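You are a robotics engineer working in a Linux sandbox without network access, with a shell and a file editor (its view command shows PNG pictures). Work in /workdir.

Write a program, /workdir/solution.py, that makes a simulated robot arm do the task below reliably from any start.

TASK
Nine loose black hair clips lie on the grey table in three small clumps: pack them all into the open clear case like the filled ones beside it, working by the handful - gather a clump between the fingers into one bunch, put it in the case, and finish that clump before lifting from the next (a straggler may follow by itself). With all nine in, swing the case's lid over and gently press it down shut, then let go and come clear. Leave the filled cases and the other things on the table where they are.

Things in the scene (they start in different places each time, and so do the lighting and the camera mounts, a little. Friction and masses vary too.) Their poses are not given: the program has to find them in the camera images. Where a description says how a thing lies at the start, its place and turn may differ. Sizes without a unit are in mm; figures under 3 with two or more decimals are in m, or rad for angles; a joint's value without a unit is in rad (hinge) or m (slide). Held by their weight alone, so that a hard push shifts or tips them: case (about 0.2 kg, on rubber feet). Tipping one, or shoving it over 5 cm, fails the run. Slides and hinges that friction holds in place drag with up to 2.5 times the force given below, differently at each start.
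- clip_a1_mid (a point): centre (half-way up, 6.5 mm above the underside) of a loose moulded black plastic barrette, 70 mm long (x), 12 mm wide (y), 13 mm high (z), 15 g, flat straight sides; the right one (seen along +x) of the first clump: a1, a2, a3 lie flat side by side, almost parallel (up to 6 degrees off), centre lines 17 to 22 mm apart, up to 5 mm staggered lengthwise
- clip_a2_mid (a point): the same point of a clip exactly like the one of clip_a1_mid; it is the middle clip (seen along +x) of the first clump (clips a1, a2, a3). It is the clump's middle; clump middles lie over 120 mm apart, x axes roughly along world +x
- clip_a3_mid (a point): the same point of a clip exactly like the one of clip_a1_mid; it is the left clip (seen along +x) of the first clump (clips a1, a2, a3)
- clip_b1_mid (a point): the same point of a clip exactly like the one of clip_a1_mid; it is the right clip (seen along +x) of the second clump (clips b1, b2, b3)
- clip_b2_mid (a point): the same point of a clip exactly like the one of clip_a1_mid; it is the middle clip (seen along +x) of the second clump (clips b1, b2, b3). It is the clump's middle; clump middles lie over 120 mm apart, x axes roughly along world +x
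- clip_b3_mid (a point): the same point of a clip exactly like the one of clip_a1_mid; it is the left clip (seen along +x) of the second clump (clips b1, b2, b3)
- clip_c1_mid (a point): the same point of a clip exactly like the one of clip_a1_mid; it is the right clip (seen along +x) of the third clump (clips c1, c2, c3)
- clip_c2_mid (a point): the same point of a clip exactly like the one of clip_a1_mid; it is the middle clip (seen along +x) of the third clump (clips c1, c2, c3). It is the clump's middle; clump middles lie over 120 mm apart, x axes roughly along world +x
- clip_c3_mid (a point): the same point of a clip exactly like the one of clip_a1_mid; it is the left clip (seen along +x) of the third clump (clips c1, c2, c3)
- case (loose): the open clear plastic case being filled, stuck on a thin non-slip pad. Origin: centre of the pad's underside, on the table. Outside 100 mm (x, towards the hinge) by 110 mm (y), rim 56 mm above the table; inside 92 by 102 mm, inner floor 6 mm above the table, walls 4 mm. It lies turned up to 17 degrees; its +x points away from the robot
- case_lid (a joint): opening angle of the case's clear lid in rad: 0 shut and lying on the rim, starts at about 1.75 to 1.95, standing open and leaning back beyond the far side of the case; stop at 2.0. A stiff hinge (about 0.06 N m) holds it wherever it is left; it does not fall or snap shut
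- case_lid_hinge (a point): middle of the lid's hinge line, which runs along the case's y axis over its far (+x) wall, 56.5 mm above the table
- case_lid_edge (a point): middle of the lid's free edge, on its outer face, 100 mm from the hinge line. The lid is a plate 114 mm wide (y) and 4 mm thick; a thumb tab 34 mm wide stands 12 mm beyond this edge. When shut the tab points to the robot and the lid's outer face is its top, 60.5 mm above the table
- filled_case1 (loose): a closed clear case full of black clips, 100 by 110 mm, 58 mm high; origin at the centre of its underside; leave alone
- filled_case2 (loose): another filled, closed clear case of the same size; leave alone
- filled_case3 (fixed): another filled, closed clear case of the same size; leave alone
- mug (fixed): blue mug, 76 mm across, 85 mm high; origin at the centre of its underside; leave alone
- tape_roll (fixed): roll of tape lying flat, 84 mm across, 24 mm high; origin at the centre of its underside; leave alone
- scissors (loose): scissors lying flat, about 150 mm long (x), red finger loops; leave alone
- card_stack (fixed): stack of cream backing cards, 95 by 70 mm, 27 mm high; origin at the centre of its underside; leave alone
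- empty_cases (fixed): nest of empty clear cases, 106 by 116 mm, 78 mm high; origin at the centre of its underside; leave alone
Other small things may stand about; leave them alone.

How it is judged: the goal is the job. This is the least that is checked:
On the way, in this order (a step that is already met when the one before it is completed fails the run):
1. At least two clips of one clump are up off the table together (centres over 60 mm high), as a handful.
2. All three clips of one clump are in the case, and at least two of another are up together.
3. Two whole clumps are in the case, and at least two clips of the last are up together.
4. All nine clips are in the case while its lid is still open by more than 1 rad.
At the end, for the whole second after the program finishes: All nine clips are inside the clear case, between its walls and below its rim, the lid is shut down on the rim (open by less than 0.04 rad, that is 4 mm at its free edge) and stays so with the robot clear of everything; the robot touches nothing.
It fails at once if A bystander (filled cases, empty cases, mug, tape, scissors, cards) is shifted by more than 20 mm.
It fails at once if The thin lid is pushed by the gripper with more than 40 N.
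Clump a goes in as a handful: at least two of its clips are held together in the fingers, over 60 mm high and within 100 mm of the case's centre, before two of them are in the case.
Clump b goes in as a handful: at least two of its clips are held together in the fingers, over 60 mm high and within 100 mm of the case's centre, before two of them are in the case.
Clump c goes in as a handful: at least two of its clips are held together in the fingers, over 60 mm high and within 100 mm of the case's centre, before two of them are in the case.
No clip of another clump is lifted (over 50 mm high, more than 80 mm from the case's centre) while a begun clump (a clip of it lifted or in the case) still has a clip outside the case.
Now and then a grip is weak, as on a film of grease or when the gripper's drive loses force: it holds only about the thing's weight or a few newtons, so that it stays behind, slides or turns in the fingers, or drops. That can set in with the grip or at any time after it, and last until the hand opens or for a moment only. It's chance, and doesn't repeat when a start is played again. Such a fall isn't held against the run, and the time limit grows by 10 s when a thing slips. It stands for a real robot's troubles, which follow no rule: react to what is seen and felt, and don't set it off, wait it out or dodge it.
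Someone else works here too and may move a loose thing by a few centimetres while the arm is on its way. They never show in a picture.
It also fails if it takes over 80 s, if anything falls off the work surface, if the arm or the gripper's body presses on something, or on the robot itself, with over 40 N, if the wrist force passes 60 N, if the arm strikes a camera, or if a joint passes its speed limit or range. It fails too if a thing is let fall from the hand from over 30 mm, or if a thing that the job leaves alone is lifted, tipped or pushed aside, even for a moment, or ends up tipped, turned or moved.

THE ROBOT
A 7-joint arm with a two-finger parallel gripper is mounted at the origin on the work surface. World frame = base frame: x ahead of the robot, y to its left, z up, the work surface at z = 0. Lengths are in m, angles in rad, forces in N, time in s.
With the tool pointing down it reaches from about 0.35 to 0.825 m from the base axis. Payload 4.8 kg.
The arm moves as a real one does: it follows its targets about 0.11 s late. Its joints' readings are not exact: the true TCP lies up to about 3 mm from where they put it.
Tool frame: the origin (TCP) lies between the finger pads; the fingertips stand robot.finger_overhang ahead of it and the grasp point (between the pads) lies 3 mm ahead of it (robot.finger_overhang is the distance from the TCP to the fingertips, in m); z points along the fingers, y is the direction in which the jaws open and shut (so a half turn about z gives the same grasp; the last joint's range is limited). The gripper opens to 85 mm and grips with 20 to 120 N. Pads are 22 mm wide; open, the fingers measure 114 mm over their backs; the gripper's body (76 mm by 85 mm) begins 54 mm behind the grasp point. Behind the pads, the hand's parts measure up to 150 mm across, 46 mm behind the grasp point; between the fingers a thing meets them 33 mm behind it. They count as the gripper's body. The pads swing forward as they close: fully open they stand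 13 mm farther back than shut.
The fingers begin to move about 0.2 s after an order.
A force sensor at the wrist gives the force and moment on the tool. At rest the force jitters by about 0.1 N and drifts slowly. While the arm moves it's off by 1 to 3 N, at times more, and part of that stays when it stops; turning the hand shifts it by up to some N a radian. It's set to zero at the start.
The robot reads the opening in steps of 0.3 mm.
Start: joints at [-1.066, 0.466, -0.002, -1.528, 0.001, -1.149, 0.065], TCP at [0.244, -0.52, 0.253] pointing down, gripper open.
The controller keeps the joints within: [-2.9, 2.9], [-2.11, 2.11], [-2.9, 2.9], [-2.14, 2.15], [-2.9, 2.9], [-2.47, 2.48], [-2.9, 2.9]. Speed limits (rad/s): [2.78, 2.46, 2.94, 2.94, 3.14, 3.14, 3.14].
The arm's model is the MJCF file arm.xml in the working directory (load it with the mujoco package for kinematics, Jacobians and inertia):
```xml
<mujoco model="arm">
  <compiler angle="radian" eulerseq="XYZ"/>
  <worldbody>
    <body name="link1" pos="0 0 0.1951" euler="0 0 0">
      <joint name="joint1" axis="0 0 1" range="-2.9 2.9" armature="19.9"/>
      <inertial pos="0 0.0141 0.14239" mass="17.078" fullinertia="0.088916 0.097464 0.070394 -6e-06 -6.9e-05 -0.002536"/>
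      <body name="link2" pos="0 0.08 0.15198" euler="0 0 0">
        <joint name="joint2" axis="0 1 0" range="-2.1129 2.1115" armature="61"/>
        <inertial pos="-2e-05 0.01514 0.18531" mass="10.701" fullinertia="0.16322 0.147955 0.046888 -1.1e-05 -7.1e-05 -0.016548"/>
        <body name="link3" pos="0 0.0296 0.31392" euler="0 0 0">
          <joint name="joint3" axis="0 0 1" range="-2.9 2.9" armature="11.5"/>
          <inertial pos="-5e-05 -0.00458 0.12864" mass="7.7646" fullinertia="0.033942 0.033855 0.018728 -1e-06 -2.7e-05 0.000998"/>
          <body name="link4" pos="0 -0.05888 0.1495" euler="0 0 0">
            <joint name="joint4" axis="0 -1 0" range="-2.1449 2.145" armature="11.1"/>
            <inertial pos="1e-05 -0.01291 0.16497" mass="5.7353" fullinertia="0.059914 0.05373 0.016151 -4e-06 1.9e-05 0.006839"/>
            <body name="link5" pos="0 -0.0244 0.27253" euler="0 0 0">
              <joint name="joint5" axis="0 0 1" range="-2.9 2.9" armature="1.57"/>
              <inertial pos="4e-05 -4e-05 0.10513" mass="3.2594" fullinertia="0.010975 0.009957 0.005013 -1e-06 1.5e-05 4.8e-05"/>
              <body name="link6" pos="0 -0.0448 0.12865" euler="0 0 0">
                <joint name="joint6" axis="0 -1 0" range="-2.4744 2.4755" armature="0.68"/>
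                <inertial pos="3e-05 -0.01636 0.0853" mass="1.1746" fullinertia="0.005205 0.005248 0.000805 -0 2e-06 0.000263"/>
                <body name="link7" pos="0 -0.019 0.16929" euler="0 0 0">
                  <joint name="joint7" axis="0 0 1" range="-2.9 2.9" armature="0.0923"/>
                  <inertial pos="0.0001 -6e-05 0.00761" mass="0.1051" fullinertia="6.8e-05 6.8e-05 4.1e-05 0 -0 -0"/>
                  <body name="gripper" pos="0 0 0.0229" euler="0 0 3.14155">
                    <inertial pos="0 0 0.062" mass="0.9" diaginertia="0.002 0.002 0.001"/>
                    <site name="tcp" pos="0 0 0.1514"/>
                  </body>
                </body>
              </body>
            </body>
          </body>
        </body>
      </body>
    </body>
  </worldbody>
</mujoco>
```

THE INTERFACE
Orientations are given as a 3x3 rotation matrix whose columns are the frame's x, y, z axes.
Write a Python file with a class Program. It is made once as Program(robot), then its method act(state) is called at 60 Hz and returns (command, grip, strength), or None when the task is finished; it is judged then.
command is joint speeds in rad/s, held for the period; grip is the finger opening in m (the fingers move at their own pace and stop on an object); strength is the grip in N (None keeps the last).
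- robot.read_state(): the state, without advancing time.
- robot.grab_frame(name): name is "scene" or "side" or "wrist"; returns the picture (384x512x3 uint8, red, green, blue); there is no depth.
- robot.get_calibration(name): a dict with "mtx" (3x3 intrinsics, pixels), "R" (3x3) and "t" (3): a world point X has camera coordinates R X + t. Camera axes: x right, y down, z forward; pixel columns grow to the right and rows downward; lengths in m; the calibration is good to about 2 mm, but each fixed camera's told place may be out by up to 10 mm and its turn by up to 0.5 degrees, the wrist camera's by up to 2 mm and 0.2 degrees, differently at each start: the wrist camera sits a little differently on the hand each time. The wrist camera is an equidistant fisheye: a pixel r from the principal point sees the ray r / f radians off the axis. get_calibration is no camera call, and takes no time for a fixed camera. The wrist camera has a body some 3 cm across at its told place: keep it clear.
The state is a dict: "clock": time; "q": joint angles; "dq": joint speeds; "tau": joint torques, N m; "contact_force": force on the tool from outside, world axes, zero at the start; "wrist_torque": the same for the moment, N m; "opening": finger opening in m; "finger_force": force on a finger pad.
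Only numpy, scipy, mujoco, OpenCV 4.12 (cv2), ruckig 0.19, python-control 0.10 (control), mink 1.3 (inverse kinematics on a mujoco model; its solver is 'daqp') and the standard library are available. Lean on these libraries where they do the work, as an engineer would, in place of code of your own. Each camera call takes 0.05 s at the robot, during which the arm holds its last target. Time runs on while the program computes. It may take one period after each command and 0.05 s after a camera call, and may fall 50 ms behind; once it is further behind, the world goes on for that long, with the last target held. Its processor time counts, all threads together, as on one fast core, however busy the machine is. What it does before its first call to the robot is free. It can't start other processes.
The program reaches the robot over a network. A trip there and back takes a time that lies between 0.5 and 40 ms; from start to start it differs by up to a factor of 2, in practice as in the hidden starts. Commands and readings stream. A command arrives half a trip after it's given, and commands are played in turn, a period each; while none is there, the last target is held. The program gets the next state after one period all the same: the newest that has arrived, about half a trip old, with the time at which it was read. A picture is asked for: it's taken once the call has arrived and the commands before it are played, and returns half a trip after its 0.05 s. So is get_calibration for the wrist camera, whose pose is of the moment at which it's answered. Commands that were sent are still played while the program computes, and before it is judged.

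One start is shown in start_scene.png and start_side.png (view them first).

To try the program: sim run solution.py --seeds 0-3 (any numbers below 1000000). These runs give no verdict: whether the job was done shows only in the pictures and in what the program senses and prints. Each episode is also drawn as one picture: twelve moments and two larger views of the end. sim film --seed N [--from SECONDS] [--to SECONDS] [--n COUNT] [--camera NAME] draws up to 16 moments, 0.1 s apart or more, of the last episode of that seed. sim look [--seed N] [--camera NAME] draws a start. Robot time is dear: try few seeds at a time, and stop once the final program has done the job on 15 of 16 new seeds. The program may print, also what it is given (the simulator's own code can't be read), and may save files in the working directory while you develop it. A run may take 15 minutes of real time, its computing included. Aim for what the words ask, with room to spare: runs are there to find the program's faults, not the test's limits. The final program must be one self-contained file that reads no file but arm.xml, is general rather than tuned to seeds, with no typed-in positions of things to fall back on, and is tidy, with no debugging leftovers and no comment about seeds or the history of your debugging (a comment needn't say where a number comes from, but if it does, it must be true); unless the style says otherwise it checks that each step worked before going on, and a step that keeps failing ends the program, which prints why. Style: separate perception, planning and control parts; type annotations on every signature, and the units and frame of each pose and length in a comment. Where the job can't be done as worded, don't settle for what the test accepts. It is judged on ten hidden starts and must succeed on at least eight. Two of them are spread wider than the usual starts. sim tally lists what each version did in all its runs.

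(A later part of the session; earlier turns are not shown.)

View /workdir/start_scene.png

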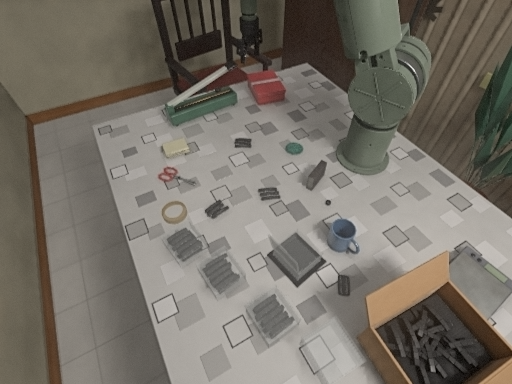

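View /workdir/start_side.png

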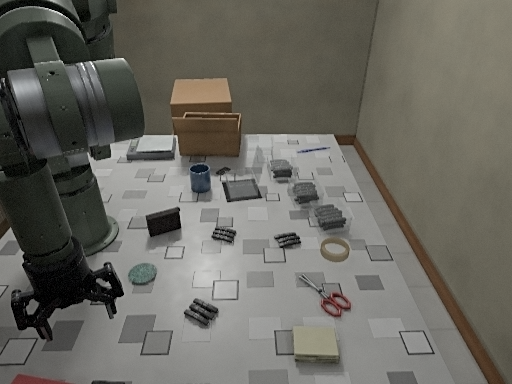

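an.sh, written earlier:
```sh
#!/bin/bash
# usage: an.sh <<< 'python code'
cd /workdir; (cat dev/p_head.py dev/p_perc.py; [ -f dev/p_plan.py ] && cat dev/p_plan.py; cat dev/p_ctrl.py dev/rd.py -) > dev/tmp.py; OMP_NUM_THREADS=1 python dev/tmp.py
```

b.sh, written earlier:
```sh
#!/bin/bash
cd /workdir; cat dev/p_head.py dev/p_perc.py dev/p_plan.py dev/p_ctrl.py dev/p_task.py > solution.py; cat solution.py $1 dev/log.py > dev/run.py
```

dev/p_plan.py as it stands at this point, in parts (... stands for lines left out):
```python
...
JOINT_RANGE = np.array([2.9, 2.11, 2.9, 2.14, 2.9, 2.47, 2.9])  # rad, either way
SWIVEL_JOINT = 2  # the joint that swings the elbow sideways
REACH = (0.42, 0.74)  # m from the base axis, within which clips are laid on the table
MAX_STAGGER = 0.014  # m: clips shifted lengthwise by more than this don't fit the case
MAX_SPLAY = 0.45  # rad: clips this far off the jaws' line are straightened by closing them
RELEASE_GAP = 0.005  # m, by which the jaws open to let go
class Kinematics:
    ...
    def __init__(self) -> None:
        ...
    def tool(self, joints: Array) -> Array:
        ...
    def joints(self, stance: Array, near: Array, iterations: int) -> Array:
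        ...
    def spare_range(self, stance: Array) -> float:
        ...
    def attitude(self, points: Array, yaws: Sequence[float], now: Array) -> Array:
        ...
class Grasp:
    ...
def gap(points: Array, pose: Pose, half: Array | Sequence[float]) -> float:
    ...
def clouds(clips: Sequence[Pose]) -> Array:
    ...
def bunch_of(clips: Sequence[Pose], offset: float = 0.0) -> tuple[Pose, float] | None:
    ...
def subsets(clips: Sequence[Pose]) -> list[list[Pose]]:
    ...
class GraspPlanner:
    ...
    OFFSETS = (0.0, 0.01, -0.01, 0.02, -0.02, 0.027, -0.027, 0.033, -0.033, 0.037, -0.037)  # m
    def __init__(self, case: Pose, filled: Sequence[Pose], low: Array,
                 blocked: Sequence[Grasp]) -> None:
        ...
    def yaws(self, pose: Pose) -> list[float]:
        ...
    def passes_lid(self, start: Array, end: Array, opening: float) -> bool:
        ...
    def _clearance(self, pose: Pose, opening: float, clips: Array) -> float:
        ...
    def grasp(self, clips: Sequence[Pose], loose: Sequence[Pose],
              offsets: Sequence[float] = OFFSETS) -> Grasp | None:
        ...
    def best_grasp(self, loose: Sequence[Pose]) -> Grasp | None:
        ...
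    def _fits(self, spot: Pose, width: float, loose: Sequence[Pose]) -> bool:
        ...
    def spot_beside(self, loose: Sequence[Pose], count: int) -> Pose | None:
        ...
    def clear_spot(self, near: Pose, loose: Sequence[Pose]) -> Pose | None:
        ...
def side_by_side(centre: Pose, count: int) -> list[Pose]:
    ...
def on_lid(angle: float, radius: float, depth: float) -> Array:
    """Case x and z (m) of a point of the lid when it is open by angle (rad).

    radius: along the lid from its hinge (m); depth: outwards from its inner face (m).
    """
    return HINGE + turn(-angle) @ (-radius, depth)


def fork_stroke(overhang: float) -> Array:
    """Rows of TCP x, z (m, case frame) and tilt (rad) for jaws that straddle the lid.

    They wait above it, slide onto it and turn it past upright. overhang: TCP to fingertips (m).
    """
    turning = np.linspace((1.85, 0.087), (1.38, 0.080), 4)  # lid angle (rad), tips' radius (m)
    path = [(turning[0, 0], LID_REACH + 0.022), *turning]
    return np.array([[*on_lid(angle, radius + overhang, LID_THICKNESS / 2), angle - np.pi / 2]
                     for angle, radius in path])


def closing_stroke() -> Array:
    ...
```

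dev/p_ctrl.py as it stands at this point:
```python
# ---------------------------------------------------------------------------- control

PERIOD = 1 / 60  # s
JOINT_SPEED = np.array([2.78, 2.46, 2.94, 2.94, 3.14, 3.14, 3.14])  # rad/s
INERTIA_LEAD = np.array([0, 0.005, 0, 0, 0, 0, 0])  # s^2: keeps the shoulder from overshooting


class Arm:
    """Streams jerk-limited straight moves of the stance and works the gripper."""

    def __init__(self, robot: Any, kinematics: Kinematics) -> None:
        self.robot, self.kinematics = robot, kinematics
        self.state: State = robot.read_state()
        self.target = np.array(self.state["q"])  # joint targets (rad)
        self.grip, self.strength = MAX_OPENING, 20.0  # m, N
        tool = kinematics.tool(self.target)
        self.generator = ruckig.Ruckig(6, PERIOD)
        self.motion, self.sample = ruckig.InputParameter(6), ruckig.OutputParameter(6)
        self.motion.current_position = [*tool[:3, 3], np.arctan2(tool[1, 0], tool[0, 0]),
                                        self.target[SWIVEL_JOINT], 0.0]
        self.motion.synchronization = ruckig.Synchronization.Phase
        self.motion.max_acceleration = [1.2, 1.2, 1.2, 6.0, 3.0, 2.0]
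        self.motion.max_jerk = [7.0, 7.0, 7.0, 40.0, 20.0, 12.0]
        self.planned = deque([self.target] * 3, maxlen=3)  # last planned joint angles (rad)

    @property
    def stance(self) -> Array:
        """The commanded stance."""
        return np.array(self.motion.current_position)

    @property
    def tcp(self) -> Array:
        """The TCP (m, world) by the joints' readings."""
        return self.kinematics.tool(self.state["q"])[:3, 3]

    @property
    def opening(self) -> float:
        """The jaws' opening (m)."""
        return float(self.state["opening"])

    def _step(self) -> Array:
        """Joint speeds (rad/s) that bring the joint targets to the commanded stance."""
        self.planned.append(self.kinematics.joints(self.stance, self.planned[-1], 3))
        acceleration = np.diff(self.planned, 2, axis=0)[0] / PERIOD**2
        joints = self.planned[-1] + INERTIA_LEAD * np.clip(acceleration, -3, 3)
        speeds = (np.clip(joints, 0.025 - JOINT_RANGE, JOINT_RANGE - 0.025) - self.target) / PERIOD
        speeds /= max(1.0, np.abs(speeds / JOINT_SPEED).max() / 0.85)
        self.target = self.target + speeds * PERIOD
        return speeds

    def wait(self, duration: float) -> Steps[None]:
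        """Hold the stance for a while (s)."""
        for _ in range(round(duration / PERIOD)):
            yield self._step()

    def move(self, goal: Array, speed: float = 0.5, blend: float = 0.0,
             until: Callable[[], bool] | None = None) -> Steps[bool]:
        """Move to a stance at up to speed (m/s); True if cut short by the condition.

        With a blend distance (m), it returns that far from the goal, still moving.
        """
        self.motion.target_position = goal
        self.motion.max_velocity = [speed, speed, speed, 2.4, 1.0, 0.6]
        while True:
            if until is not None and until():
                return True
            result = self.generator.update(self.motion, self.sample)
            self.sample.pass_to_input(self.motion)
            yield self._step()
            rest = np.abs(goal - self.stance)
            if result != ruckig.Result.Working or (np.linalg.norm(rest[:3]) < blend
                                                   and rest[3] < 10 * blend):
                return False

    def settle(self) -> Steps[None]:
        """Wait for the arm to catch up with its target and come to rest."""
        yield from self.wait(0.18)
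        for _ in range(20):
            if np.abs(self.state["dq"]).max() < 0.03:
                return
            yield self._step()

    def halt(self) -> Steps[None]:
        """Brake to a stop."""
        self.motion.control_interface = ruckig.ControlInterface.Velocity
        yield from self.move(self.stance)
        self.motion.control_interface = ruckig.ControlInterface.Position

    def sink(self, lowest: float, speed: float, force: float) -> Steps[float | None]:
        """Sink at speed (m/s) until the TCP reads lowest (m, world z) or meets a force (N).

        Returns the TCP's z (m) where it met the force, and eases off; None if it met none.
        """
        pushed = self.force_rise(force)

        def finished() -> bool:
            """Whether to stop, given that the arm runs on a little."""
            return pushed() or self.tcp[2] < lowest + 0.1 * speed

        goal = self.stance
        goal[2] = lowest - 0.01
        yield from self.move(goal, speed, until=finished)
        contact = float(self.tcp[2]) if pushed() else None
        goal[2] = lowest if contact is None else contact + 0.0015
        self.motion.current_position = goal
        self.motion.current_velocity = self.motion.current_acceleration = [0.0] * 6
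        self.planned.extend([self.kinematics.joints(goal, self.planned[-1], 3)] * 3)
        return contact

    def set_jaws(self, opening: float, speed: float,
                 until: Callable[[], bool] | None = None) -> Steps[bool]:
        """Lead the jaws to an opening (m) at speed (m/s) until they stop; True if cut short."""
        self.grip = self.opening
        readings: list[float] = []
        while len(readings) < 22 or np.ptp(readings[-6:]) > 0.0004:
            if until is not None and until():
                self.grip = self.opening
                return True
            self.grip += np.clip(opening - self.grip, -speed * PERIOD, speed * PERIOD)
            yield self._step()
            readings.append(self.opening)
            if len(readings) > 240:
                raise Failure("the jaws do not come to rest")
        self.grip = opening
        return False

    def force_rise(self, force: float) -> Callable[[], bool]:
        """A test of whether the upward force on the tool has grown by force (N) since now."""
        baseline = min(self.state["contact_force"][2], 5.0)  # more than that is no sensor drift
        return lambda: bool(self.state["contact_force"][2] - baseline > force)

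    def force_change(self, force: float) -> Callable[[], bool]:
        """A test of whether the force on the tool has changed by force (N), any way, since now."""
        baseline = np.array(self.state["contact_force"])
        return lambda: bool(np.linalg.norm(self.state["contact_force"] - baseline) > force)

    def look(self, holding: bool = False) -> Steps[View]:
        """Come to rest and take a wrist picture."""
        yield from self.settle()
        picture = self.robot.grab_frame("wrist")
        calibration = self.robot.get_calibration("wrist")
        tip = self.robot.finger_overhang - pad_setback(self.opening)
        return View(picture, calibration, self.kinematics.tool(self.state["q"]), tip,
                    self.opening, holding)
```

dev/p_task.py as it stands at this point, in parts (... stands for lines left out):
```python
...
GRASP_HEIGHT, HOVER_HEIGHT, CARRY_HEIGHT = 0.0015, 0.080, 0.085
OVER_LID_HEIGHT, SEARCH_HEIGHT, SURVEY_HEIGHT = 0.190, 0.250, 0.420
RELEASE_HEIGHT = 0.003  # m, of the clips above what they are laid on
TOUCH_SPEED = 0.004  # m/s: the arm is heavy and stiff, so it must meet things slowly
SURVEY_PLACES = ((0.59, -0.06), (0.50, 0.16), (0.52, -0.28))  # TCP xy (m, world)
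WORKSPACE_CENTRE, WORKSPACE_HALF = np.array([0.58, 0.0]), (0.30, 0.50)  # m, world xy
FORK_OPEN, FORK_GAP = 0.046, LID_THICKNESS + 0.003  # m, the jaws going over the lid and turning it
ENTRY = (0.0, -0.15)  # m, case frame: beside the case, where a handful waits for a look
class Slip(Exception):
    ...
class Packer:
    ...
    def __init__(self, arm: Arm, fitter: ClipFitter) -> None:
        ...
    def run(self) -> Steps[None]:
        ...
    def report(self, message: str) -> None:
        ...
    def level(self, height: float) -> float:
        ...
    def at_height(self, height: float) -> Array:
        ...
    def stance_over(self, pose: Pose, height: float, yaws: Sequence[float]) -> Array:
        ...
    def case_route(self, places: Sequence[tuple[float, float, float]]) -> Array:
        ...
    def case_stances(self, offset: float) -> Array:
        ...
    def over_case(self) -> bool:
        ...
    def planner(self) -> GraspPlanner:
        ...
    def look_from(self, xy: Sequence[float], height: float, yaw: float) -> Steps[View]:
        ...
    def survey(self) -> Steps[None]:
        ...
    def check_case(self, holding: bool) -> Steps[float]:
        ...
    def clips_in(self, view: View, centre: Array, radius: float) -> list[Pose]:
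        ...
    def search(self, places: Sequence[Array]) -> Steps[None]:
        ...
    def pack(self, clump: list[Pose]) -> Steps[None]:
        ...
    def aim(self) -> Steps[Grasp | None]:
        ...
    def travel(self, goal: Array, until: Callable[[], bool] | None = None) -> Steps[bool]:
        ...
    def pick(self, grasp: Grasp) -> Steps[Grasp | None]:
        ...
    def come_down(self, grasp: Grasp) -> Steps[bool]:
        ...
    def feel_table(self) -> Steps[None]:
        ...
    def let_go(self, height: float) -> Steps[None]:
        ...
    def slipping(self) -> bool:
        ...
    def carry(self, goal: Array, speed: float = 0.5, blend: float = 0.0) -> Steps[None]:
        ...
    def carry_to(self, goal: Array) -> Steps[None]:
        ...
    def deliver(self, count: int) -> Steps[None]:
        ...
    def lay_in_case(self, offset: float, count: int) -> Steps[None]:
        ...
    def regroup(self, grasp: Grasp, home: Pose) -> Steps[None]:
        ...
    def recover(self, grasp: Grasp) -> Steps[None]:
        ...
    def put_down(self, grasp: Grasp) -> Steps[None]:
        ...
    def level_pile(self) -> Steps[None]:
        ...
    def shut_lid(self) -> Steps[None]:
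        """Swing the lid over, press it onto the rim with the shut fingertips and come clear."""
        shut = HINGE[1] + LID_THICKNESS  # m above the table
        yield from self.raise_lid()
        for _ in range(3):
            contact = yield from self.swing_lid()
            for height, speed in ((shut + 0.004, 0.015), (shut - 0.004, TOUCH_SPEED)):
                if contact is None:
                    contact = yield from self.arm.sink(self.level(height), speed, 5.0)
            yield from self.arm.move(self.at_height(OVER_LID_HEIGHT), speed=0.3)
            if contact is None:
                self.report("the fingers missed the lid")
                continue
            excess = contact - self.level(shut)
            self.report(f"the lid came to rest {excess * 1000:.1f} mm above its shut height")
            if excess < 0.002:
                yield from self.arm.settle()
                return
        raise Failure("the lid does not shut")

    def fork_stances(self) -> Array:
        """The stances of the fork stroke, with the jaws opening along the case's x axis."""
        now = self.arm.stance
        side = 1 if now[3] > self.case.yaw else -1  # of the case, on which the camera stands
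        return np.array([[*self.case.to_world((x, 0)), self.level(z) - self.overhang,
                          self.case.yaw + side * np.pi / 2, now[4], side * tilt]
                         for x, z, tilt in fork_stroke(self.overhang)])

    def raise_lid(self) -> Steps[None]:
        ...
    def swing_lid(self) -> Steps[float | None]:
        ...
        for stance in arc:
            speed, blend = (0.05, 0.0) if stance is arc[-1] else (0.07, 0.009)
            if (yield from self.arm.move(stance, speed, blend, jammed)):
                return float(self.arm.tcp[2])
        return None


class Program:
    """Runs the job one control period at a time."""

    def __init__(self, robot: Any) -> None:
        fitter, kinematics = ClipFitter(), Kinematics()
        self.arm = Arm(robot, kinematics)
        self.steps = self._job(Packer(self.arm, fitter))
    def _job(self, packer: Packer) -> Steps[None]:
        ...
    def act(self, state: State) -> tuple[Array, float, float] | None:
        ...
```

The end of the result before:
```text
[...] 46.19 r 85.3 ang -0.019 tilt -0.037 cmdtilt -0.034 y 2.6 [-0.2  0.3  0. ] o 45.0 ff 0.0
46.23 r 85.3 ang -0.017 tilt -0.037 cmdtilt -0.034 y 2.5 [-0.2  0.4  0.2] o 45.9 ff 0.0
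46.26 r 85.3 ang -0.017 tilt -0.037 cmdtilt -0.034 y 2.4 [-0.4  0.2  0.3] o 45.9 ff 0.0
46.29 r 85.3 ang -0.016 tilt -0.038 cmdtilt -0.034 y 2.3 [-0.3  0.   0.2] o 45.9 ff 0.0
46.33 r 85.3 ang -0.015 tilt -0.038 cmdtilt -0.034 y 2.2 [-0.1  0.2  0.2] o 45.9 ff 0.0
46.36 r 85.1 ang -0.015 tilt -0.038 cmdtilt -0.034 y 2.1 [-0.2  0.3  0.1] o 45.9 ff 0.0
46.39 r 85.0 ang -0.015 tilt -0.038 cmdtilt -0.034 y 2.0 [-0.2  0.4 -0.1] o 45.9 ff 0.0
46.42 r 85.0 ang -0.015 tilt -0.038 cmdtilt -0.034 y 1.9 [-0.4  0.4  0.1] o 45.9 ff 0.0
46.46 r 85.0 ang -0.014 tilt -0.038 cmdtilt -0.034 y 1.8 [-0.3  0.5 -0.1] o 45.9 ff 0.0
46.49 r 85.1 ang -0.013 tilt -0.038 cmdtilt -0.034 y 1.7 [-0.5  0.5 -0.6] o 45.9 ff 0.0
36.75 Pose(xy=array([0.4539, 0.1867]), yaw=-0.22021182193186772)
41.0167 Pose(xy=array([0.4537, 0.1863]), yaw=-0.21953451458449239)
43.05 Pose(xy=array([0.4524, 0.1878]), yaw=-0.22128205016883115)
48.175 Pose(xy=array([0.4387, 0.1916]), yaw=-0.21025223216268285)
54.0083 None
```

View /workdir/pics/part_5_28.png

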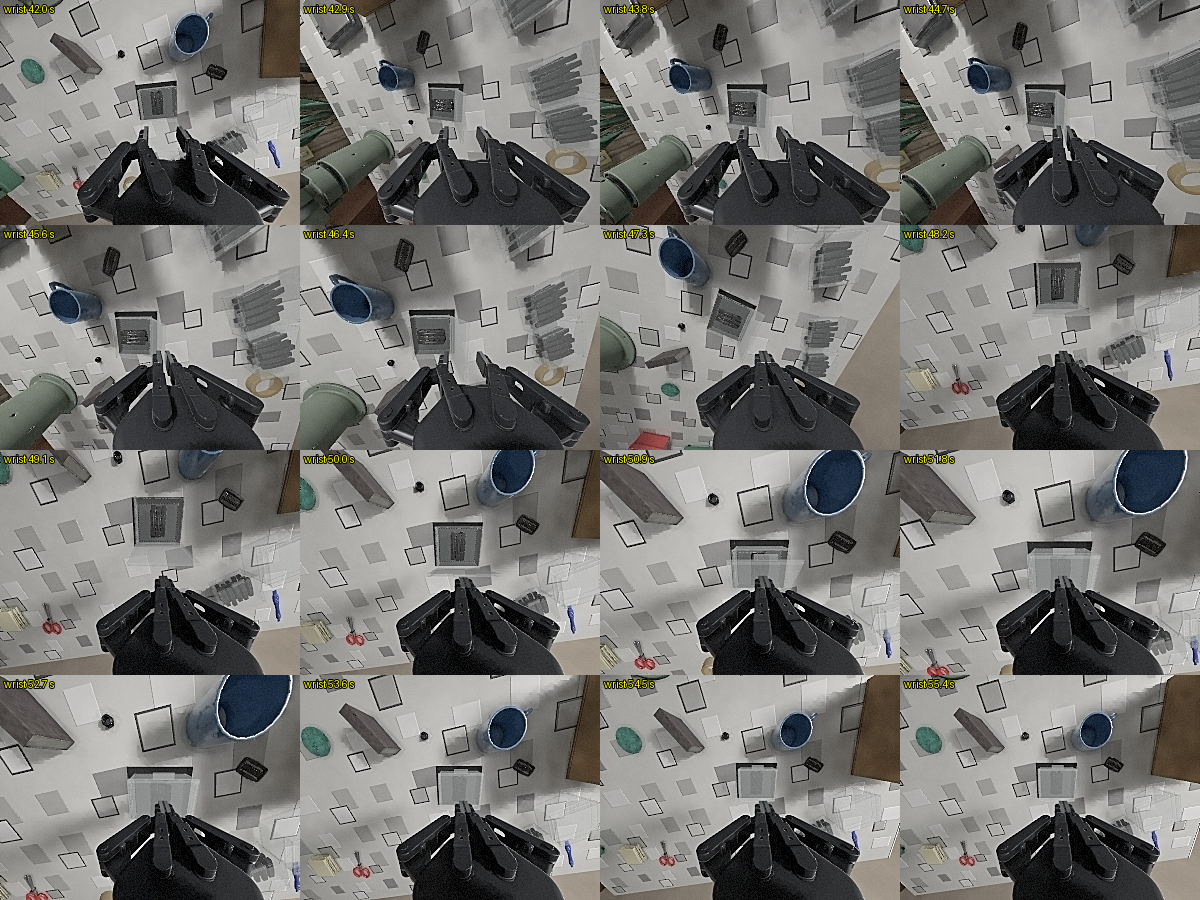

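```bash
cd /workdir && python - <<'E'
exec(open('dev/ed.py').read())
p='dev/p_plan.py'; s=open(p).read()
i=s.index('def fork_stroke(')
s=s[:i]+'''def push_stroke() -> Array:
    """Rows of x, z (m, case frame) for shut fingertips that push the lid until nearly shut.

    They start behind the lid and slide in towards the hinge all the way, so that friction on
    the lid holds the case down. The second row is reached with the lid still leaning a little.
    """
    behind = on_lid(LID_STOP, LID_REACH, LID_THICKNESS) + (0.008, -0.001)
    leaning = on_lid(np.pi / 2 + 0.15, LID_REACH, LID_THICKNESS) - (0, 0.022)
    spiral = np.linspace((1.45, 0.083), (0.14, 0.064), 8)  # lid angle (rad), radius (m)
    edge = [behind, leaning, *(on_lid(angle, radius, LID_THICKNESS) for angle, radius in spiral)]
    return np.array(edge) + (FINGER_HALF_WIDTH, 0)


def fork_stroke(overhang: float) -> Array:
    """Rows of TCP x, z (m, case frame) and tilt (rad) for jaws that straddle the lid.

    They wait above it, slide onto it and turn it upright, drifting outwards so as not to wedge.
    overhang: TCP to fingertips (m).
    """
    path = ((1.85, LID_REACH + 0.022), (1.85, 0.079), (1.48, 0.086))  # angle (rad), radius (m)
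    return np.array([[*on_lid(angle, radius + overhang, LID_THICKNESS / 2), angle - np.pi / 2]
                     for angle, radius in path])


'''
open(p,'w').write(s)
p='dev/p_ctrl.py'; s=open(p).read()
s=sub(s,"        self.motion.max_acceleration = [1.2, 1.2, 1.2, 6.0, 3.0, 2.0]\n","")
s=sub(s,"INERTIA_LEAD =","ACCELERATION = np.array([1.2, 1.2, 1.2, 6.0, 3.0, 2.0])  # of a stance, m/s^2 and rad/s^2\nGENTLE = 0.08  # share of that acceleration at which the arm does not sway\nINERTIA_LEAD =")
s=sub(s,'''             until: Callable[[], bool] | None = None) -> Steps[bool]:
        """Move to''','''             until: Callable[[], bool] | None = None, gently: bool = False) -> Steps[bool]:
        """Move to''')
s=sub(s,"2.4, 1.0, 0.6]\n","2.4, 1.0, 0.6]\n        self.motion.max_acceleration = ACCELERATION * (GENTLE if gently else 1.0)\n")
open(p,'w').write(s)
p='dev/p_task.py'; s=open(p).read()
s=sub(s,"        yield from self.raise_lid()\n","")
s=sub(s,'''            contact = yield from self.swing_lid()
''','''            if not (yield from self.try_lid()):
                yield from self.twist_lid()
                continue
            contact = yield from self.swing_lid()
''')
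i=s.index('    def fork_stances('); j=s.index('class Program:')
s=s[:i]+'''    def push_stances(self) -> Array:
        """The stances of the push stroke, after one above its start."""
        stroke = push_stroke()
        return self.case_route([(x, 0.0, z) for x, z in [(stroke[0, 0], OVER_LID_HEIGHT), *stroke]])

    def try_lid(self) -> Steps[bool]:
        """Give the lid a short push from behind; False if the case slid along instead."""
        self.arm.grip = 0.0
        yield from self.arm.move(self.at_height(OVER_LID_HEIGHT), blend=0.01)
        yield from self.arm.move(self.case_route([(0.03, 0.0, OVER_LID_HEIGHT)])[0])
        yield from self.check_case(holding=False)
        above, behind, leaning = self.push_stances()[:3]
        yield from self.arm.move(above, blend=0.015)
        yield from self.arm.move(behind, speed=0.15)
        yield from self.arm.wait(0.4)
        if (yield from self.arm.move(leaning, 0.06, until=self.arm.force_change(10.0), gently=True)):
            raise Failure("the lid does not turn")
        case = track_case((yield from self.arm.look()), self.case) or self.case
        slide, self.case = distance(case, self.case), case
        if slide > 0.008:
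            self.report(f"the case slid {slide * 1000:.0f} mm as its lid was pushed")
        return slide <= 0.008

    def swing_lid(self) -> Steps[float | None]:
        """Push the lid on until nearly shut; the TCP's z (m, world) if it jammed."""
        first, *arc, last = self.push_stances()[3:]
        jammed = self.arm.force_change(10.0)
        yield from self.arm.move(first, 0.06, 0.015, jammed, gently=True)
        for stance in arc:
            yield from self.arm.move(stance, 0.06, 0.009, jammed)
        return float(self.arm.tcp[2]) if (yield from self.arm.move(last, 0.05, 0.0, jammed)) else None

    def twist_lid(self) -> Steps[None]:
        """Turn the lid upright, loosely forked between the pads, which needs no table friction."""
        now = self.arm.stance
        side = 1 if now[3] > self.case.yaw else -1  # of the case, on which the camera stands
        above, forked, upright = stances = [
            np.r_[self.case.to_world((x, 0)), self.level(z) - self.overhang,
                  self.case.yaw + side * np.pi / 2, now[4], side * tilt]
            for x, z, tilt in fork_stroke(self.overhang)]
        if min(map(self.arm.kinematics.spare_range, stances)) < 0.035:
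            raise Failure("the arm cannot tilt with the lid")
        yield from self.arm.move(self.at_height(OVER_LID_HEIGHT) + np.eye(6)[2] * 0, speed=0.15)
        self.arm.grip = FORK_OPEN
        yield from self.arm.move(above)
        yield from self.arm.settle()
        jammed = self.arm.force_change(15.0)
        yield from self.arm.move(forked, 0.08, until=jammed)
        yield from self.arm.set_jaws(FORK_GAP, 0.07, until=jammed)
        yield from self.arm.move(upright, until=jammed, gently=True)
        self.arm.grip = FORK_OPEN
        yield from self.arm.halt()
        yield from self.arm.wait(0.25)


'''.replace(" + np.eye(6)[2] * 0","")+s[j:]
open(p,'w').write(s)
E
dev/b.sh; sim run dev/run.py --seeds 28; dev/an.sh <<'E'
print(push_stroke())
S,T=load()
trace(T,43.3,66,9)
for l in S[-6:]:
    c=find_case(mkview(l),np.array([.45,.19]),(.15,.15)); print(l['st']['clock'],c)
E
```

```text
seed 28: ran (64.03 s, 2.25 s of it while the program computed)
  peaks (forces smoothed over 0.04 s; joint_speed as a share of its limit): {'wrist_N': 31.15, 'joint_speed': 0.79}
  printed:
    data/log_0.4115.pkl
      1.6 s: case at [0.453 0.188], clumps at [0.519 0.015], [ 0.666 -0.101], [ 0.465 -0.117]
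      7.4 s: the table is felt at z = 1.6 mm
     17.2 s: clump 1 is in the case
     29.7 s: clump 2 is in the case
     41.3 s: clump 3 is in the case
     45.6 s: the case slid 22 mm as its lid was pushed
     62.5 s: the lid came to rest 0.2 mm above its shut height
     62.7 s: all clips are packed and the lid is shut
seed 28 drawn, picture: /workdir/pics/film_41_28.png
1 run
[[ 0.1192  0.1557]
 [ 0.0817  0.1446]
 [ 0.055   0.1394]
 [ 0.0405  0.1342]
 [ 0.0277  0.1267]
 [ 0.0169  0.1171]
 [ 0.0085  0.1061]
 [ 0.0025  0.0941]
 [-0.0009  0.0817]
 [-0.0018  0.0694]]
43.392 cmd [569.8 161.5 209.6] err [-8.8  1.1  7.7] F [ 1.8 -1.4 -0. ] o 0.0 g 0.0 ff 0.0 dq 0.395
43.542 cmd [570.2 161.2 192.6] err [-1.1 -0.3 14.8] F [-1.2  0.6 -1.3] o 0.0 g 0.0 ff 0.0 dq 0.152
43.692 cmd [570.2 160.8 180.1] err [ 2.4  1.5 12.9] F [-1.4  0.2 -0.5] o 0.0 g 0.0 ff 0.0 dq 0.225
43.842 cmd [570.2 160.7 179.3] err [-0.3  0.4  3.8] F [-0.2  0.1 -0.5] o 0.0 g 0.0 ff 0.0 dq 0.044
43.992 cmd [570.2 160.7 179.3] err [-0.3  0.2  1.1] F [-0.9 -0.2  0.4] o 0.0 g 0.0 ff 0.0 dq 0.013
44.142 cmd [570.2 160.7 179.3] err [-0.1  0.2  0.9] F [-0.6  0.   0.3] o 0.0 g 0.0 ff 0.0 dq 0.003
44.292 cmd [569.8 160.8 179.1] err [0.4 0.2 1. ] F [-0.5  0.2  0.4] o 0.0 g 0.0 ff 0.0 dq 0.002
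44.442 cmd [567.4 161.3 178.4] err [ 3.4 -0.3  1.8] F [-0.1  0.5  0.1] o 0.0 g 0.0 ff 0.0 dq 0.025
44.592 cmd [562.8 162.3 177. ] err [ 5.9 -2.5  0.6] F [ 0.5  0.9 -0.5] o 0.0 g 0.0 ff 0.0 dq 0.100
44.742 cmd [556.1 163.8 175. ] err [ 6.  -3.6 -0.9] F [-0.4 -0.1 -0.5] o 0.0 g 0.0 ff 0.0 dq 0.135
44.892 cmd [547.7 165.7 172.5] err [ 7.2 -2.   1.7] F [ 1.4 -1.6  2.7] o 0.0 g 0.0 ff 1.0 dq 0.164
45.042 cmd [541.  167.2 170.5] err [ 5.6 -0.4  2.8] F [ 2.1 -0.8  0.8] o 0.0 g 0.0 ff 0.9 dq 0.159
45.192 cmd [536.4 168.2 169.1] err [3.4 0.3 2. ] F [1.3 0.1 1.6] o 0.0 g 0.0 ff 0.8 dq 0.101
45.342 cmd [534.  168.8 168.3] err [1.7 0.5 0.7] F [ 1.4 -0.2  1.5] o 0.0 g 0.0 ff 0.8 dq 0.058
45.492 cmd [533.6 168.9 168.2] err [ 0.1  0.7 -0.1] F [ 0.9 -0.5  1.7] o 0.0 g 0.0 ff 0.9 dq 0.016
45.642 cmd [533.6 168.9 168.2] err [0.1 0.3 0.2] F [-0.8  0.1  0.2] o 0.0 g 0.0 ff 0.0 dq 0.004
45.892 cmd [533.6 168.9 173.6] err [ 0.4  0.1 -4.5] F [-0.8  0.  -0.6] o 0.0 g 0.0 ff 0.0 dq 0.028
46.042 cmd [533.6 168.9 193.8] err [ -1.8  -1.3 -17.8] F [-0.6  0.7 -1.3] o 0.0 g 0.0 ff 0.4 dq 0.279
46.192 cmd [533.6 168.9 211.1] err [ -3.   -1.9 -15.6] F [-0.9 -1.  -0.6] o 0.0 g 0.0 ff 0.0 dq 0.292
46.342 cmd [533.6 168.9 213.6] err [1.9 0.2 0.6] F [ 0.  -0.1  0.7] o 0.0 g 46.0 ff 0.0 dq 0.083
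46.492 cmd [533.4 168.9 213.5] err [1.8 0.6 3.6] F [-0.7 -0.1 -0.5] o 0.0 g 46.0 ff 0.0 dq 0.109
46.642 cmd [532.6 169.2 212.9] err [ 0.8 -0.5  3.1] F [-0.5 -0.5 -1.1] o 13.3 g 46.0 ff 0.0 dq 0.868
46.792 cmd [531.1 169.7 211.8] err [-0.3 -1.3  2.5] F [ 0.4 -0.2 -0.1] o 35.6 g 46.0 ff 0.0 dq 1.779
46.942 cmd [529.2 170.4 210.4] err [-1.2 -0.5  3.3] F [-0.4 -2.3 -0.4] o 45.9 g 46.0 ff 0.0 dq 2.232
47.092 cmd [527.3 171.1 209. ] err [0.1 1.4 5.7] F [-1.7 -1.   1.9] o 45.9 g 46.0 ff 0.0 dq 2.071
47.242 cmd [525.9 171.5 208. ] err [1.3 2.1 5. ] F [-0.4  0.1  1.4] o 45.9 g 46.0 ff 0.0 dq 1.553
47.392 cmd [525.2 171.8 207.6] err [1.3 0.2 2.3] F [1.  0.5 0.2] o 45.9 g 46.0 ff 0.0 dq 0.827
47.542 cmd [525.2 171.8 207.5] err [ 0.1 -0.8  1.3] F [ 0.4 -0.1  0.4] o 45.9 g 46.0 ff 0.0 dq 0.199
47.692 cmd [525.2 171.8 207.5] err [-0.3  0.7  1.4] F [0.2 0.7 0.2] o 45.9 g 46.0 ff 0.0 dq 0.026
47.842 cmd [524.6 171.9 205.6] err [0.6 0.8 3.4] F [0.1 0.4 0.3] o 45.9 g 46.0 ff 0.0 dq 0.014
47.992 cmd [521.6 172.6 194.7] err [ 4.1  0.4 12.9] F [-0.4  0.5  0.4] o 45.9 g 46.0 ff 0.0 dq 0.133
48.142 cmd [518.2 173.3 182.7] err [ 7.2 -0.8 13.5] F [-0.1  1.1 -0.4] o 45.9 g 46.0 ff 0.0 dq 0.210
48.292 cmd [514.9 174.1 170.7] err [ 3.9 -3.2 10.1] F [-0.4  0.8 -1.1] o 45.9 g 46.0 ff 0.0 dq 0.190
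48.442 cmd [511.6 174.8 158.9] err [ 3.4 -1.9  9.4] F [ 0.2 -0.5  0.1] o 45.9 g 46.0 ff 0.0 dq 0.185
48.592 cmd [510.4 175.1 154.6] err [ 1.1 -0.4  3.4] F [-0.3  1.5 -0.1] o 45.9 g 46.0 ff 0.0 dq 0.107
48.742 cmd [510.4 175.1 154.6] err [-0.4 -0.1  0.2] F [-0.3  0.4 -0.1] o 45.9 g 36.6 ff 0.0 dq 0.009
48.892 cmd [510.4 175.1 154.6] err [-0.3 -0.1  0.1] F [0.  0.5 0.1] o 41.7 g 26.1 ff 0.0 dq 0.001
49.042 cmd [510.4 175.1 154.6] err [-0.2 -0.1  0.1] F [0.1 0.4 0.2] o 31.4 g 15.6 ff 0.0 dq 0.001
49.192 cmd [510.4 175.1 154.6] err [-0.2 -0.1  0.1] F [0.  0.6 0.2] o 20.8 g 7.0 ff 0.0 dq 0.001
49.342 cmd [510.4 175.1 154.6] err [-0.1 -0.1  0.1] F [ 0.7  0.4 -0.5] o 10.3 g 7.0 ff 0.5 dq 0.001
49.492 cmd [510.3 175.1 154.6] err [-0.1 -0.1  0.1] F [ 0.7  0.3 -0.6] o 6.9 g 7.0 ff 0.5 dq 0.001
49.642 cmd [510.1 175.1 154.7] err [ 0.1 -0.2  0. ] F [ 0.8  0.3 -0.8] o 6.9 g 7.0 ff 0.5 dq 0.001
49.792 cmd [509.5 175.2 154.9] err [ 2.3  0.1 -0.6] F [ 0.8 -0.1 -0.2] o 6.9 g 7.0 ff 0.0 dq 0.043
49.942 cmd [508.6 175.5 155.2] err [ 2.7  1.2 -1.2] F [ 1.4 -0.4  1.4] o 6.9 g 7.0 ff 0.6 dq 0.095
50.092 cmd [507.2 175.7 155.6] err [ 1.6  1.8 -0.4] F [ 0.2  0.5 -1. ] o 6.9 g 7.0 ff 0.4 dq 0.113
50.242 cmd [505.6 176.1 156.1] err [2.3 0.8 1. ] F [ 0.8  0.1 -0.6] o 6.9 g 7.0 ff 0.4 dq 0.146
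50.392 cmd [503.5 176.6 156.7] err [2.5 0.3 0.8] F [ 0.7  0.5 -0.6] o 6.9 g 7.0 ff 1.2 dq 0.179
50.542 cmd [501.2 177.1 157.4] err [ 2.6 -0.1  0.2] F [ 0.8  0.4 -0.2] o 6.9 g 7.0 ff 1.1 dq 0.212
50.692 cmd [498.4 177.7 158.3] err [ 2.8 -0.3  0.1] F [ 0.8  1.  -0.2] o 6.9 g 7.0 ff 1.2 dq 0.246
50.842 cmd [495.3 178.4 159.2] err [ 3.2 -0.3  0.2] F [ 0.6  0.6 -0.3] o 6.9 g 7.0 ff 1.5 dq 0.279
50.992 cmd [491.9 179.1 160.3] err [ 3.4 -0.4  0.2] F [ 1.4 -0.4 -0.3] o 6.9 g 7.0 ff 1.7 dq 0.308
51.142 cmd [488.4 179.9 161.3] err [ 3.2 -0.4  0. ] F [ 0.8  0.2 -0.7] o 6.9 g 7.0 ff 1.5 dq 0.321
51.292 cmd [485.4 180.6 162.2] err [ 2.6 -0.3  0.1] F [0.4 0.5 0.6] o 6.9 g 7.0 ff 1.2 dq 0.290
51.442 cmd [482.7 181.1 163.1] err [ 2.4 -0.2  0.3] F [ 0.5  0.8 -0.7] o 6.9 g 7.0 ff 2.2 dq 0.258
51.592 cmd [480.3 181.7 163.8] err [ 2.1 -0.3 -0. ] F [0.1 1.  0.3] o 6.9 g 7.0 ff 2.3 dq 0.226
51.742 cmd [478.3 182.1 164.4] err [ 1.8 -0.3 -0.3] F [ 0.4  1.7 -0.6] o 6.9 g 7.0 ff 2.4 dq 0.189
51.892 cmd [476.7 182.5 164.9] err [ 1.5 -0.3 -0.2] F [ 0.4  0.7 -1.1] o 6.9 g 7.0 ff 3.2 dq 0.154
52.042 cmd [475.4 182.7 165.3] err [ 1.2 -0.2  0. ] F [-0.3  0.7 -0.9] o 6.9 g 7.0 ff 4.1 dq 0.126
52.192 cmd [474.5 183.  165.6] err [ 0.9 -0.1  0.1] F [-0.7  0.9 -0.9] o 6.9 g 7.0 ff 4.7 dq 0.093
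52.342 cmd [473.9 183.1 165.7] err [ 0.7 -0.1  0.1] F [-0.6  0.8 -1. ] o 6.9 g 7.0 ff 5.1 dq 0.060
52.492 cmd [473.7 183.1 165.8] err [ 0.4 -0.   0.2] F [-0.6  0.6 -1.5] o 6.9 g 7.0 ff 5.4 dq 0.027
52.642 cmd [473.7 183.1 165.8] err [0.3 0.  0.3] F [-1.1  0.5 -1.2] o 6.9 g 46.0 ff 5.4 dq 0.004
52.792 cmd [473.7 183.1 165.8] err [0.5 0.  0.4] F [ 0.6 -0.2 -0.7] o 13.0 g 46.0 ff 0.5 dq 0.011
52.942 cmd [473.7 183.1 169.8] err [ 0.7  0.1 -3.2] F [-0.2  0.1 -0.3] o 35.3 g 0.0 ff 0.0 dq 0.020
53.092 cmd [473.7 183.1 189.5] err [ -0.9  -1.2 -16.9] F [-1.4 -1.5 -0.6] o 35.3 g 0.0 ff 0.0 dq 0.294
53.242 cmd [473.5 183.2 209.5] err [ -3.7  -2.9 -18.8] F [ 0.1  0.8 -1.3] o 12.7 g 0.0 ff 0.4 dq 0.345
53.392 cmd [472.  183.5 213.6] err [ 0.  -1.3 -3.7] F [-0.3 -0.5  0.2] o 0.0 g 0.0 ff 0.0 dq 0.211
53.542 cmd [470.4 183.9 213.6] err [ 1.7 -0.1  2.8] F [-0.5 -0.3  0.8] o 0.0 g 0.0 ff 0.0 dq 1.082
53.692 cmd [468.8 184.2 213.6] err [0.4 0.7 2.6] F [-2.7  0.1  0.5] o 0.0 g 0.0 ff 0.0 dq 2.009
53.842 cmd [467.2 184.5 213.6] err [0.5 0.4 3.7] F [-1.1 -1.   0.2] o 0.0 g 0.0 ff 0.0 dq 2.484
53.992 cmd [465.6 184.9 213.6] err [1.  0.2 4.5] F [-0.2  1.3  0.4] o 0.0 g 0.0 ff 0.0 dq 2.398
54.142 cmd [464.  185.2 213.6] err [1.4 0.1 4.4] F [-0.6  0.3 -0.6] o 0.0 g 0.0 ff 0.0 dq 1.720
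54.292 cmd [462.5 185.5 213.6] err [ 1.4 -0.3  3.7] F [ 0.7 -0.5  0.5] o 0.0 g 0.0 ff 0.0 dq 0.797
54.442 cmd [461.8 185.7 213.6] err [ 0.5 -0.3  3.5] F [-0.6  0.5  0.9] o 0.0 g 0.0 ff 0.0 dq 0.131
54.592 cmd [461.8 185.7 213.6] err [0.1 0.4 2.6] F [-0.9  0.   0. ] o 0.0 g 0.0 ff 0.0 dq 0.028
54.792 cmd [465.7 184.7 213.6] err [-3.8  1.7  0.5] F [-0.4 -0.5  0.3] o 0.0 g 0.0 ff 0.0 dq 0.039
54.942 cmd [488.8 178.9 213.6] err [-22.3   6.8  -1.7] F [-1.8  1.  -0.9] o 0.0 g 0.0 ff 0.0 dq 0.245
55.092 cmd [519.8 171.  213.6] err [-26.3   6.8   0.4] F [-1.3  1.1 -0.5] o 0.0 g 0.0 ff 0.0 dq 0.545
55.242 cmd [536.3 167.5 211.7] err [-10.2   2.5   4.7] F [-0.5  0.1  0.6] o 0.0 g 0.0 ff 0.0 dq 0.444
55.392 cmd [537.6 167.1 196.8] err [ 1.8 -0.1 13.1] F [0.5 1.7 1.4] o 0.0 g 0.0 ff 0.0 dq 0.168
55.542 cmd [537.6 166.7 181.4] err [ 3.8  2.3 14.1] F [ 0.7 -0.5  0.7] o 0.0 g 0.0 ff 0.0 dq 0.261
55.692 cmd [537.6 166.5 179.3] err [0.  1.6 4.5] F [-1.  -0.4  0.2] o 0.0 g 0.0 ff 0.0 dq 0.078
55.842 cmd [537.6 166.5 179.3] err [-0.2  1.2  1.3] F [-0.7  0.1  0.3] o 0.0 g 0.0 ff 0.0 dq 0.017
55.992 cmd [537.6 166.5 179.3] err [0.1 0.6 0.9] F [-0.8  0.1  0.1] o 0.0 g 0.0 ff 0.0 dq 0.005
56.142 cmd [537.4 166.5 179.2] err [0.4 0.4 0.9] F [-0.7 -0.  -0. ] o 0.0 g 0.0 ff 0.0 dq 0.002
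56.292 cmd [535.4 167.  178.6] err [2.7 0.  1.5] F [-1.   0.   0.2] o 0.0 g 0.0 ff 0.0 dq 0.017
56.442 cmd [531.3 167.9 177.4] err [ 5.4 -1.8  0.9] F [-1.5  0.3  0.4] o 0.0 g 0.0 ff 0.0 dq 0.081
56.592 cmd [525.1 169.3 175.5] err [ 5.7 -3.7 -0.9] F [ 0.1 -0.5 -0.6] o 0.0 g 0.0 ff 0.0 dq 0.119
56.742 cmd [516.8 171.2 173. ] err [ 7.  -2.1  1. ] F [-0.7  0.4  0.2] o 0.0 g 0.0 ff 0.0 dq 0.148
56.892 cmd [509.6 172.9 170.8] err [ 5.8 -0.3  2.4] F [-0.3  0.1  0.8] o 0.0 g 0.0 ff 0.0 dq 0.160
57.042 cmd [504.6 174.  169.3] err [3.5 0.5 2. ] F [ 0.1  0.2 -0.2] o 0.0 g 0.0 ff 0.0 dq 0.104
57.192 cmd [501.7 174.7 168.5] err [1.9 0.9 0.9] F [-0.6  0.3 -0.1] o 0.0 g 0.0 ff 0.0 dq 0.064
57.342 cmd [500.9 174.8 168.2] err [ 0.2  1.1 -0.1] F [-0.3 -0.3  0.4] o 0.0 g 0.0 ff 0.0 dq 0.026
57.492 cmd [500.9 174.8 168.2] err [0.1 0.7 0.1] F [-0.4 -0.2  0.4] o 0.0 g 0.0 ff 0.0 dq 0.009
57.750 cmd [500.2 175.  168.1] err [1.  0.3 0.5] F [-0.5  0.1  0.1] o 0.0 g 0.0 ff 0.0 dq 0.003
57.900 cmd [497.3 175.7 167.5] err [ 3.7 -0.   1.4] F [-0.4 -0.  -0.2] o 0.0 g 0.0 ff 0.0 dq 0.042
58.050 cmd [492.2 176.9 166.4] err [ 4.9 -0.5  1.5] F [-0.1 -0.2 -0.1] o 0.0 g 0.0 ff 0.0 dq 0.083
58.200 cmd [484.7 178.6 164.7] err [ 6.9 -1.3  2.4] F [ 0.9 -0.5  1.4] o 0.0 g 0.0 ff 0.7 dq 0.117
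58.350 cmd [475.7 180.4 162.4] err [ 8.1 -1.3  3. ] F [ 1.4 -1.1  1.1] o 0.0 g 0.0 ff 0.8 dq 0.167
58.500 cmd [466.7 182.3 160. ] err [ 7.5 -1.4  2.7] F [ 1.2 -1.2  0.9] o 0.0 g 0.0 ff 0.8 dq 0.164
58.650 cmd [457.7 184.3 155.7] err [ 7.6 -1.4  4.1] F [ 1.  -0.   1.1] o 0.0 g 0.0 ff 0.8 dq 0.162
58.800 cmd [448.7 186.3 149.9] err [ 7.7 -1.7  5.5] F [ 0.  -1.   1.6] o 0.0 g 0.0 ff 0.8 dq 0.167
58.950 cmd [440.  188.2 142.3] err [ 7.7 -2.2  6.7] F [0.8 0.7 3.1] o 0.0 g 0.0 ff 0.8 dq 0.175
59.100 cmd [433.1 189.9 133.3] err [ 6.5 -2.4  8.5] F [-0.8 -1.8  1.7] o -0.0 g 0.0 ff 0.8 dq 0.176
59.250 cmd [428.2 191.1 124.3] err [ 5.3 -0.8 10.2] F [-0.2  0.4  2.9] o -0.0 g 0.0 ff 0.9 dq 0.171
59.400 cmd [424.7 192.  115.3] err [ 3.9 -0.4  9.2] F [0.4 1.1 1.9] o -0.0 g 0.0 ff 0.9 dq 0.160
59.550 cmd [422.6 192.6 107.5] err [ 1.9 -0.6  6. ] F [-1.2  0.3  3.1] o -0.0 g 0.0 ff 1.0 dq 0.144
59.700 cmd [421.3 193.  100.3] err [ 1.  -0.7  5.3] F [-2.2  0.1  3.1] o -0.0 g 0.0 ff 0.9 dq 0.111
59.850 cmd [420.1 193.4  93.6] err [ 1.7 -0.4  5.6] F [-2.3 -0.3  2.2] o -0.0 g 0.0 ff 1.0 dq 0.118
60.000 cmd [419.7 193.5  92.6] err [ 0.9 -0.   1.8] F [-0.3 -0.9  1.3] o -0.0 g 0.0 ff 0.9 dq 0.038
60.150 cmd [419.7 193.5  90.4] err [ 0.5 -0.   1.9] F [-1.1 -0.5  1.8] o -0.0 g 0.0 ff 0.9 dq 0.021
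60.300 cmd [419.7 193.5  88.2] err [1.  0.5 2.8] F [-1.9 -0.1  1.6] o -0.0 g 0.0 ff 0.9 dq 0.033
60.450 cmd [419.7 193.5  88. ] err [0.9 0.5 0.7] F [-0.8  1.6  2.6] o 0.0 g 0.0 ff 0.9 dq 0.039
60.600 cmd [419.7 193.5  87.4] err [0.3 0.2 0.1] F [0.3 1.1 1.7] o 0.0 g 0.0 ff 0.8 dq 0.002
60.750 cmd [419.7 193.5  86.8] err [0.3 0.2 0.7] F [0.3 1.1 1.8] o 0.0 g 0.0 ff 0.8 dq 0.001
60.900 cmd [419.7 193.5  86.2] err [0.4 0.2 1.3] F [-1.7  0.6  2. ] o 0.0 g 0.0 ff 0.8 dq 0.020
61.050 cmd [419.7 193.5  85.6] err [0.7 0.5 1.6] F [-1.3 -1.   1.7] o -0.0 g 0.0 ff 0.9 dq 0.016
61.200 cmd [419.7 193.5  85. ] err [0.7 0.5 1.3] F [-2.   0.1  2.3] o -0.0 g 0.0 ff 0.9 dq 0.014
61.350 cmd [419.7 193.5  84.4] err [0.6 0.5 1. ] F [-2.5  0.5  2.4] o 0.0 g 0.0 ff 1.0 dq 0.010
61.500 cmd [419.7 193.5  83.8] err [0.6 0.4 0.9] F [-0.4  1.8  1.9] o 0.0 g 0.0 ff 0.9 dq 0.021
61.650 cmd [419.7 193.5  85.7] err [ 0.5  0.4 -1.5] F [-0.   1.4  8.1] o 0.0 g 0.0 ff 4.0 dq 0.018
61.800 cmd [419.7 193.5  91.1] err [ 0.5  0.4 -6.8] F [-1.2 -0.3  2.7] o 0.0 g 0.0 ff 1.5 dq 0.022
61.950 cmd [419.7 193.5 118.9] err [ -2.4  -0.2 -26.4] F [-0.4 -0.9 -1.4] o 0.0 g 0.0 ff 0.0 dq 0.332
62.100 cmd [419.7 193.5 162.4] err [ -7.4  -4.9 -41.7] F [-2.6  1.  -1.4] o 0.0 g 0.0 ff 0.0 dq 0.617
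62.250 cmd [419.7 193.5 199.5] err [ -6.2  -4.3 -35.9] F [-0.7 -1.1  1.5] o 0.0 g 0.0 ff 0.0 dq 0.644
62.400 cmd [419.7 193.5 213. ] err [ -3.2  -2.2 -13.5] F [-0.7  1.  -0. ] o 0.0 g 0.0 ff 0.0 dq 0.328
62.550 cmd [419.7 193.5 213.6] err [-1.4 -1.2 -0.6] F [ 0.2 -0.3  1.5] o 0.0 g 0.0 ff 0.0 dq 0.053
41.2667 Pose(xy=array([0.4537, 0.1864]), yaw=-0.21885400317682532)
42.6167 Pose(xy=array([0.4538, 0.1868]), yaw=-0.22006518159335628)
45.6417 Pose(xy=array([0.4325, 0.1921]), yaw=-0.215927506761534)
54.6083 Pose(xy=array([0.4213, 0.193 ]), yaw=-0.22402877586435305)
57.525 Pose(xy=array([0.4214, 0.1931]), yaw=-0.22416972467166732)
62.6833 None
```

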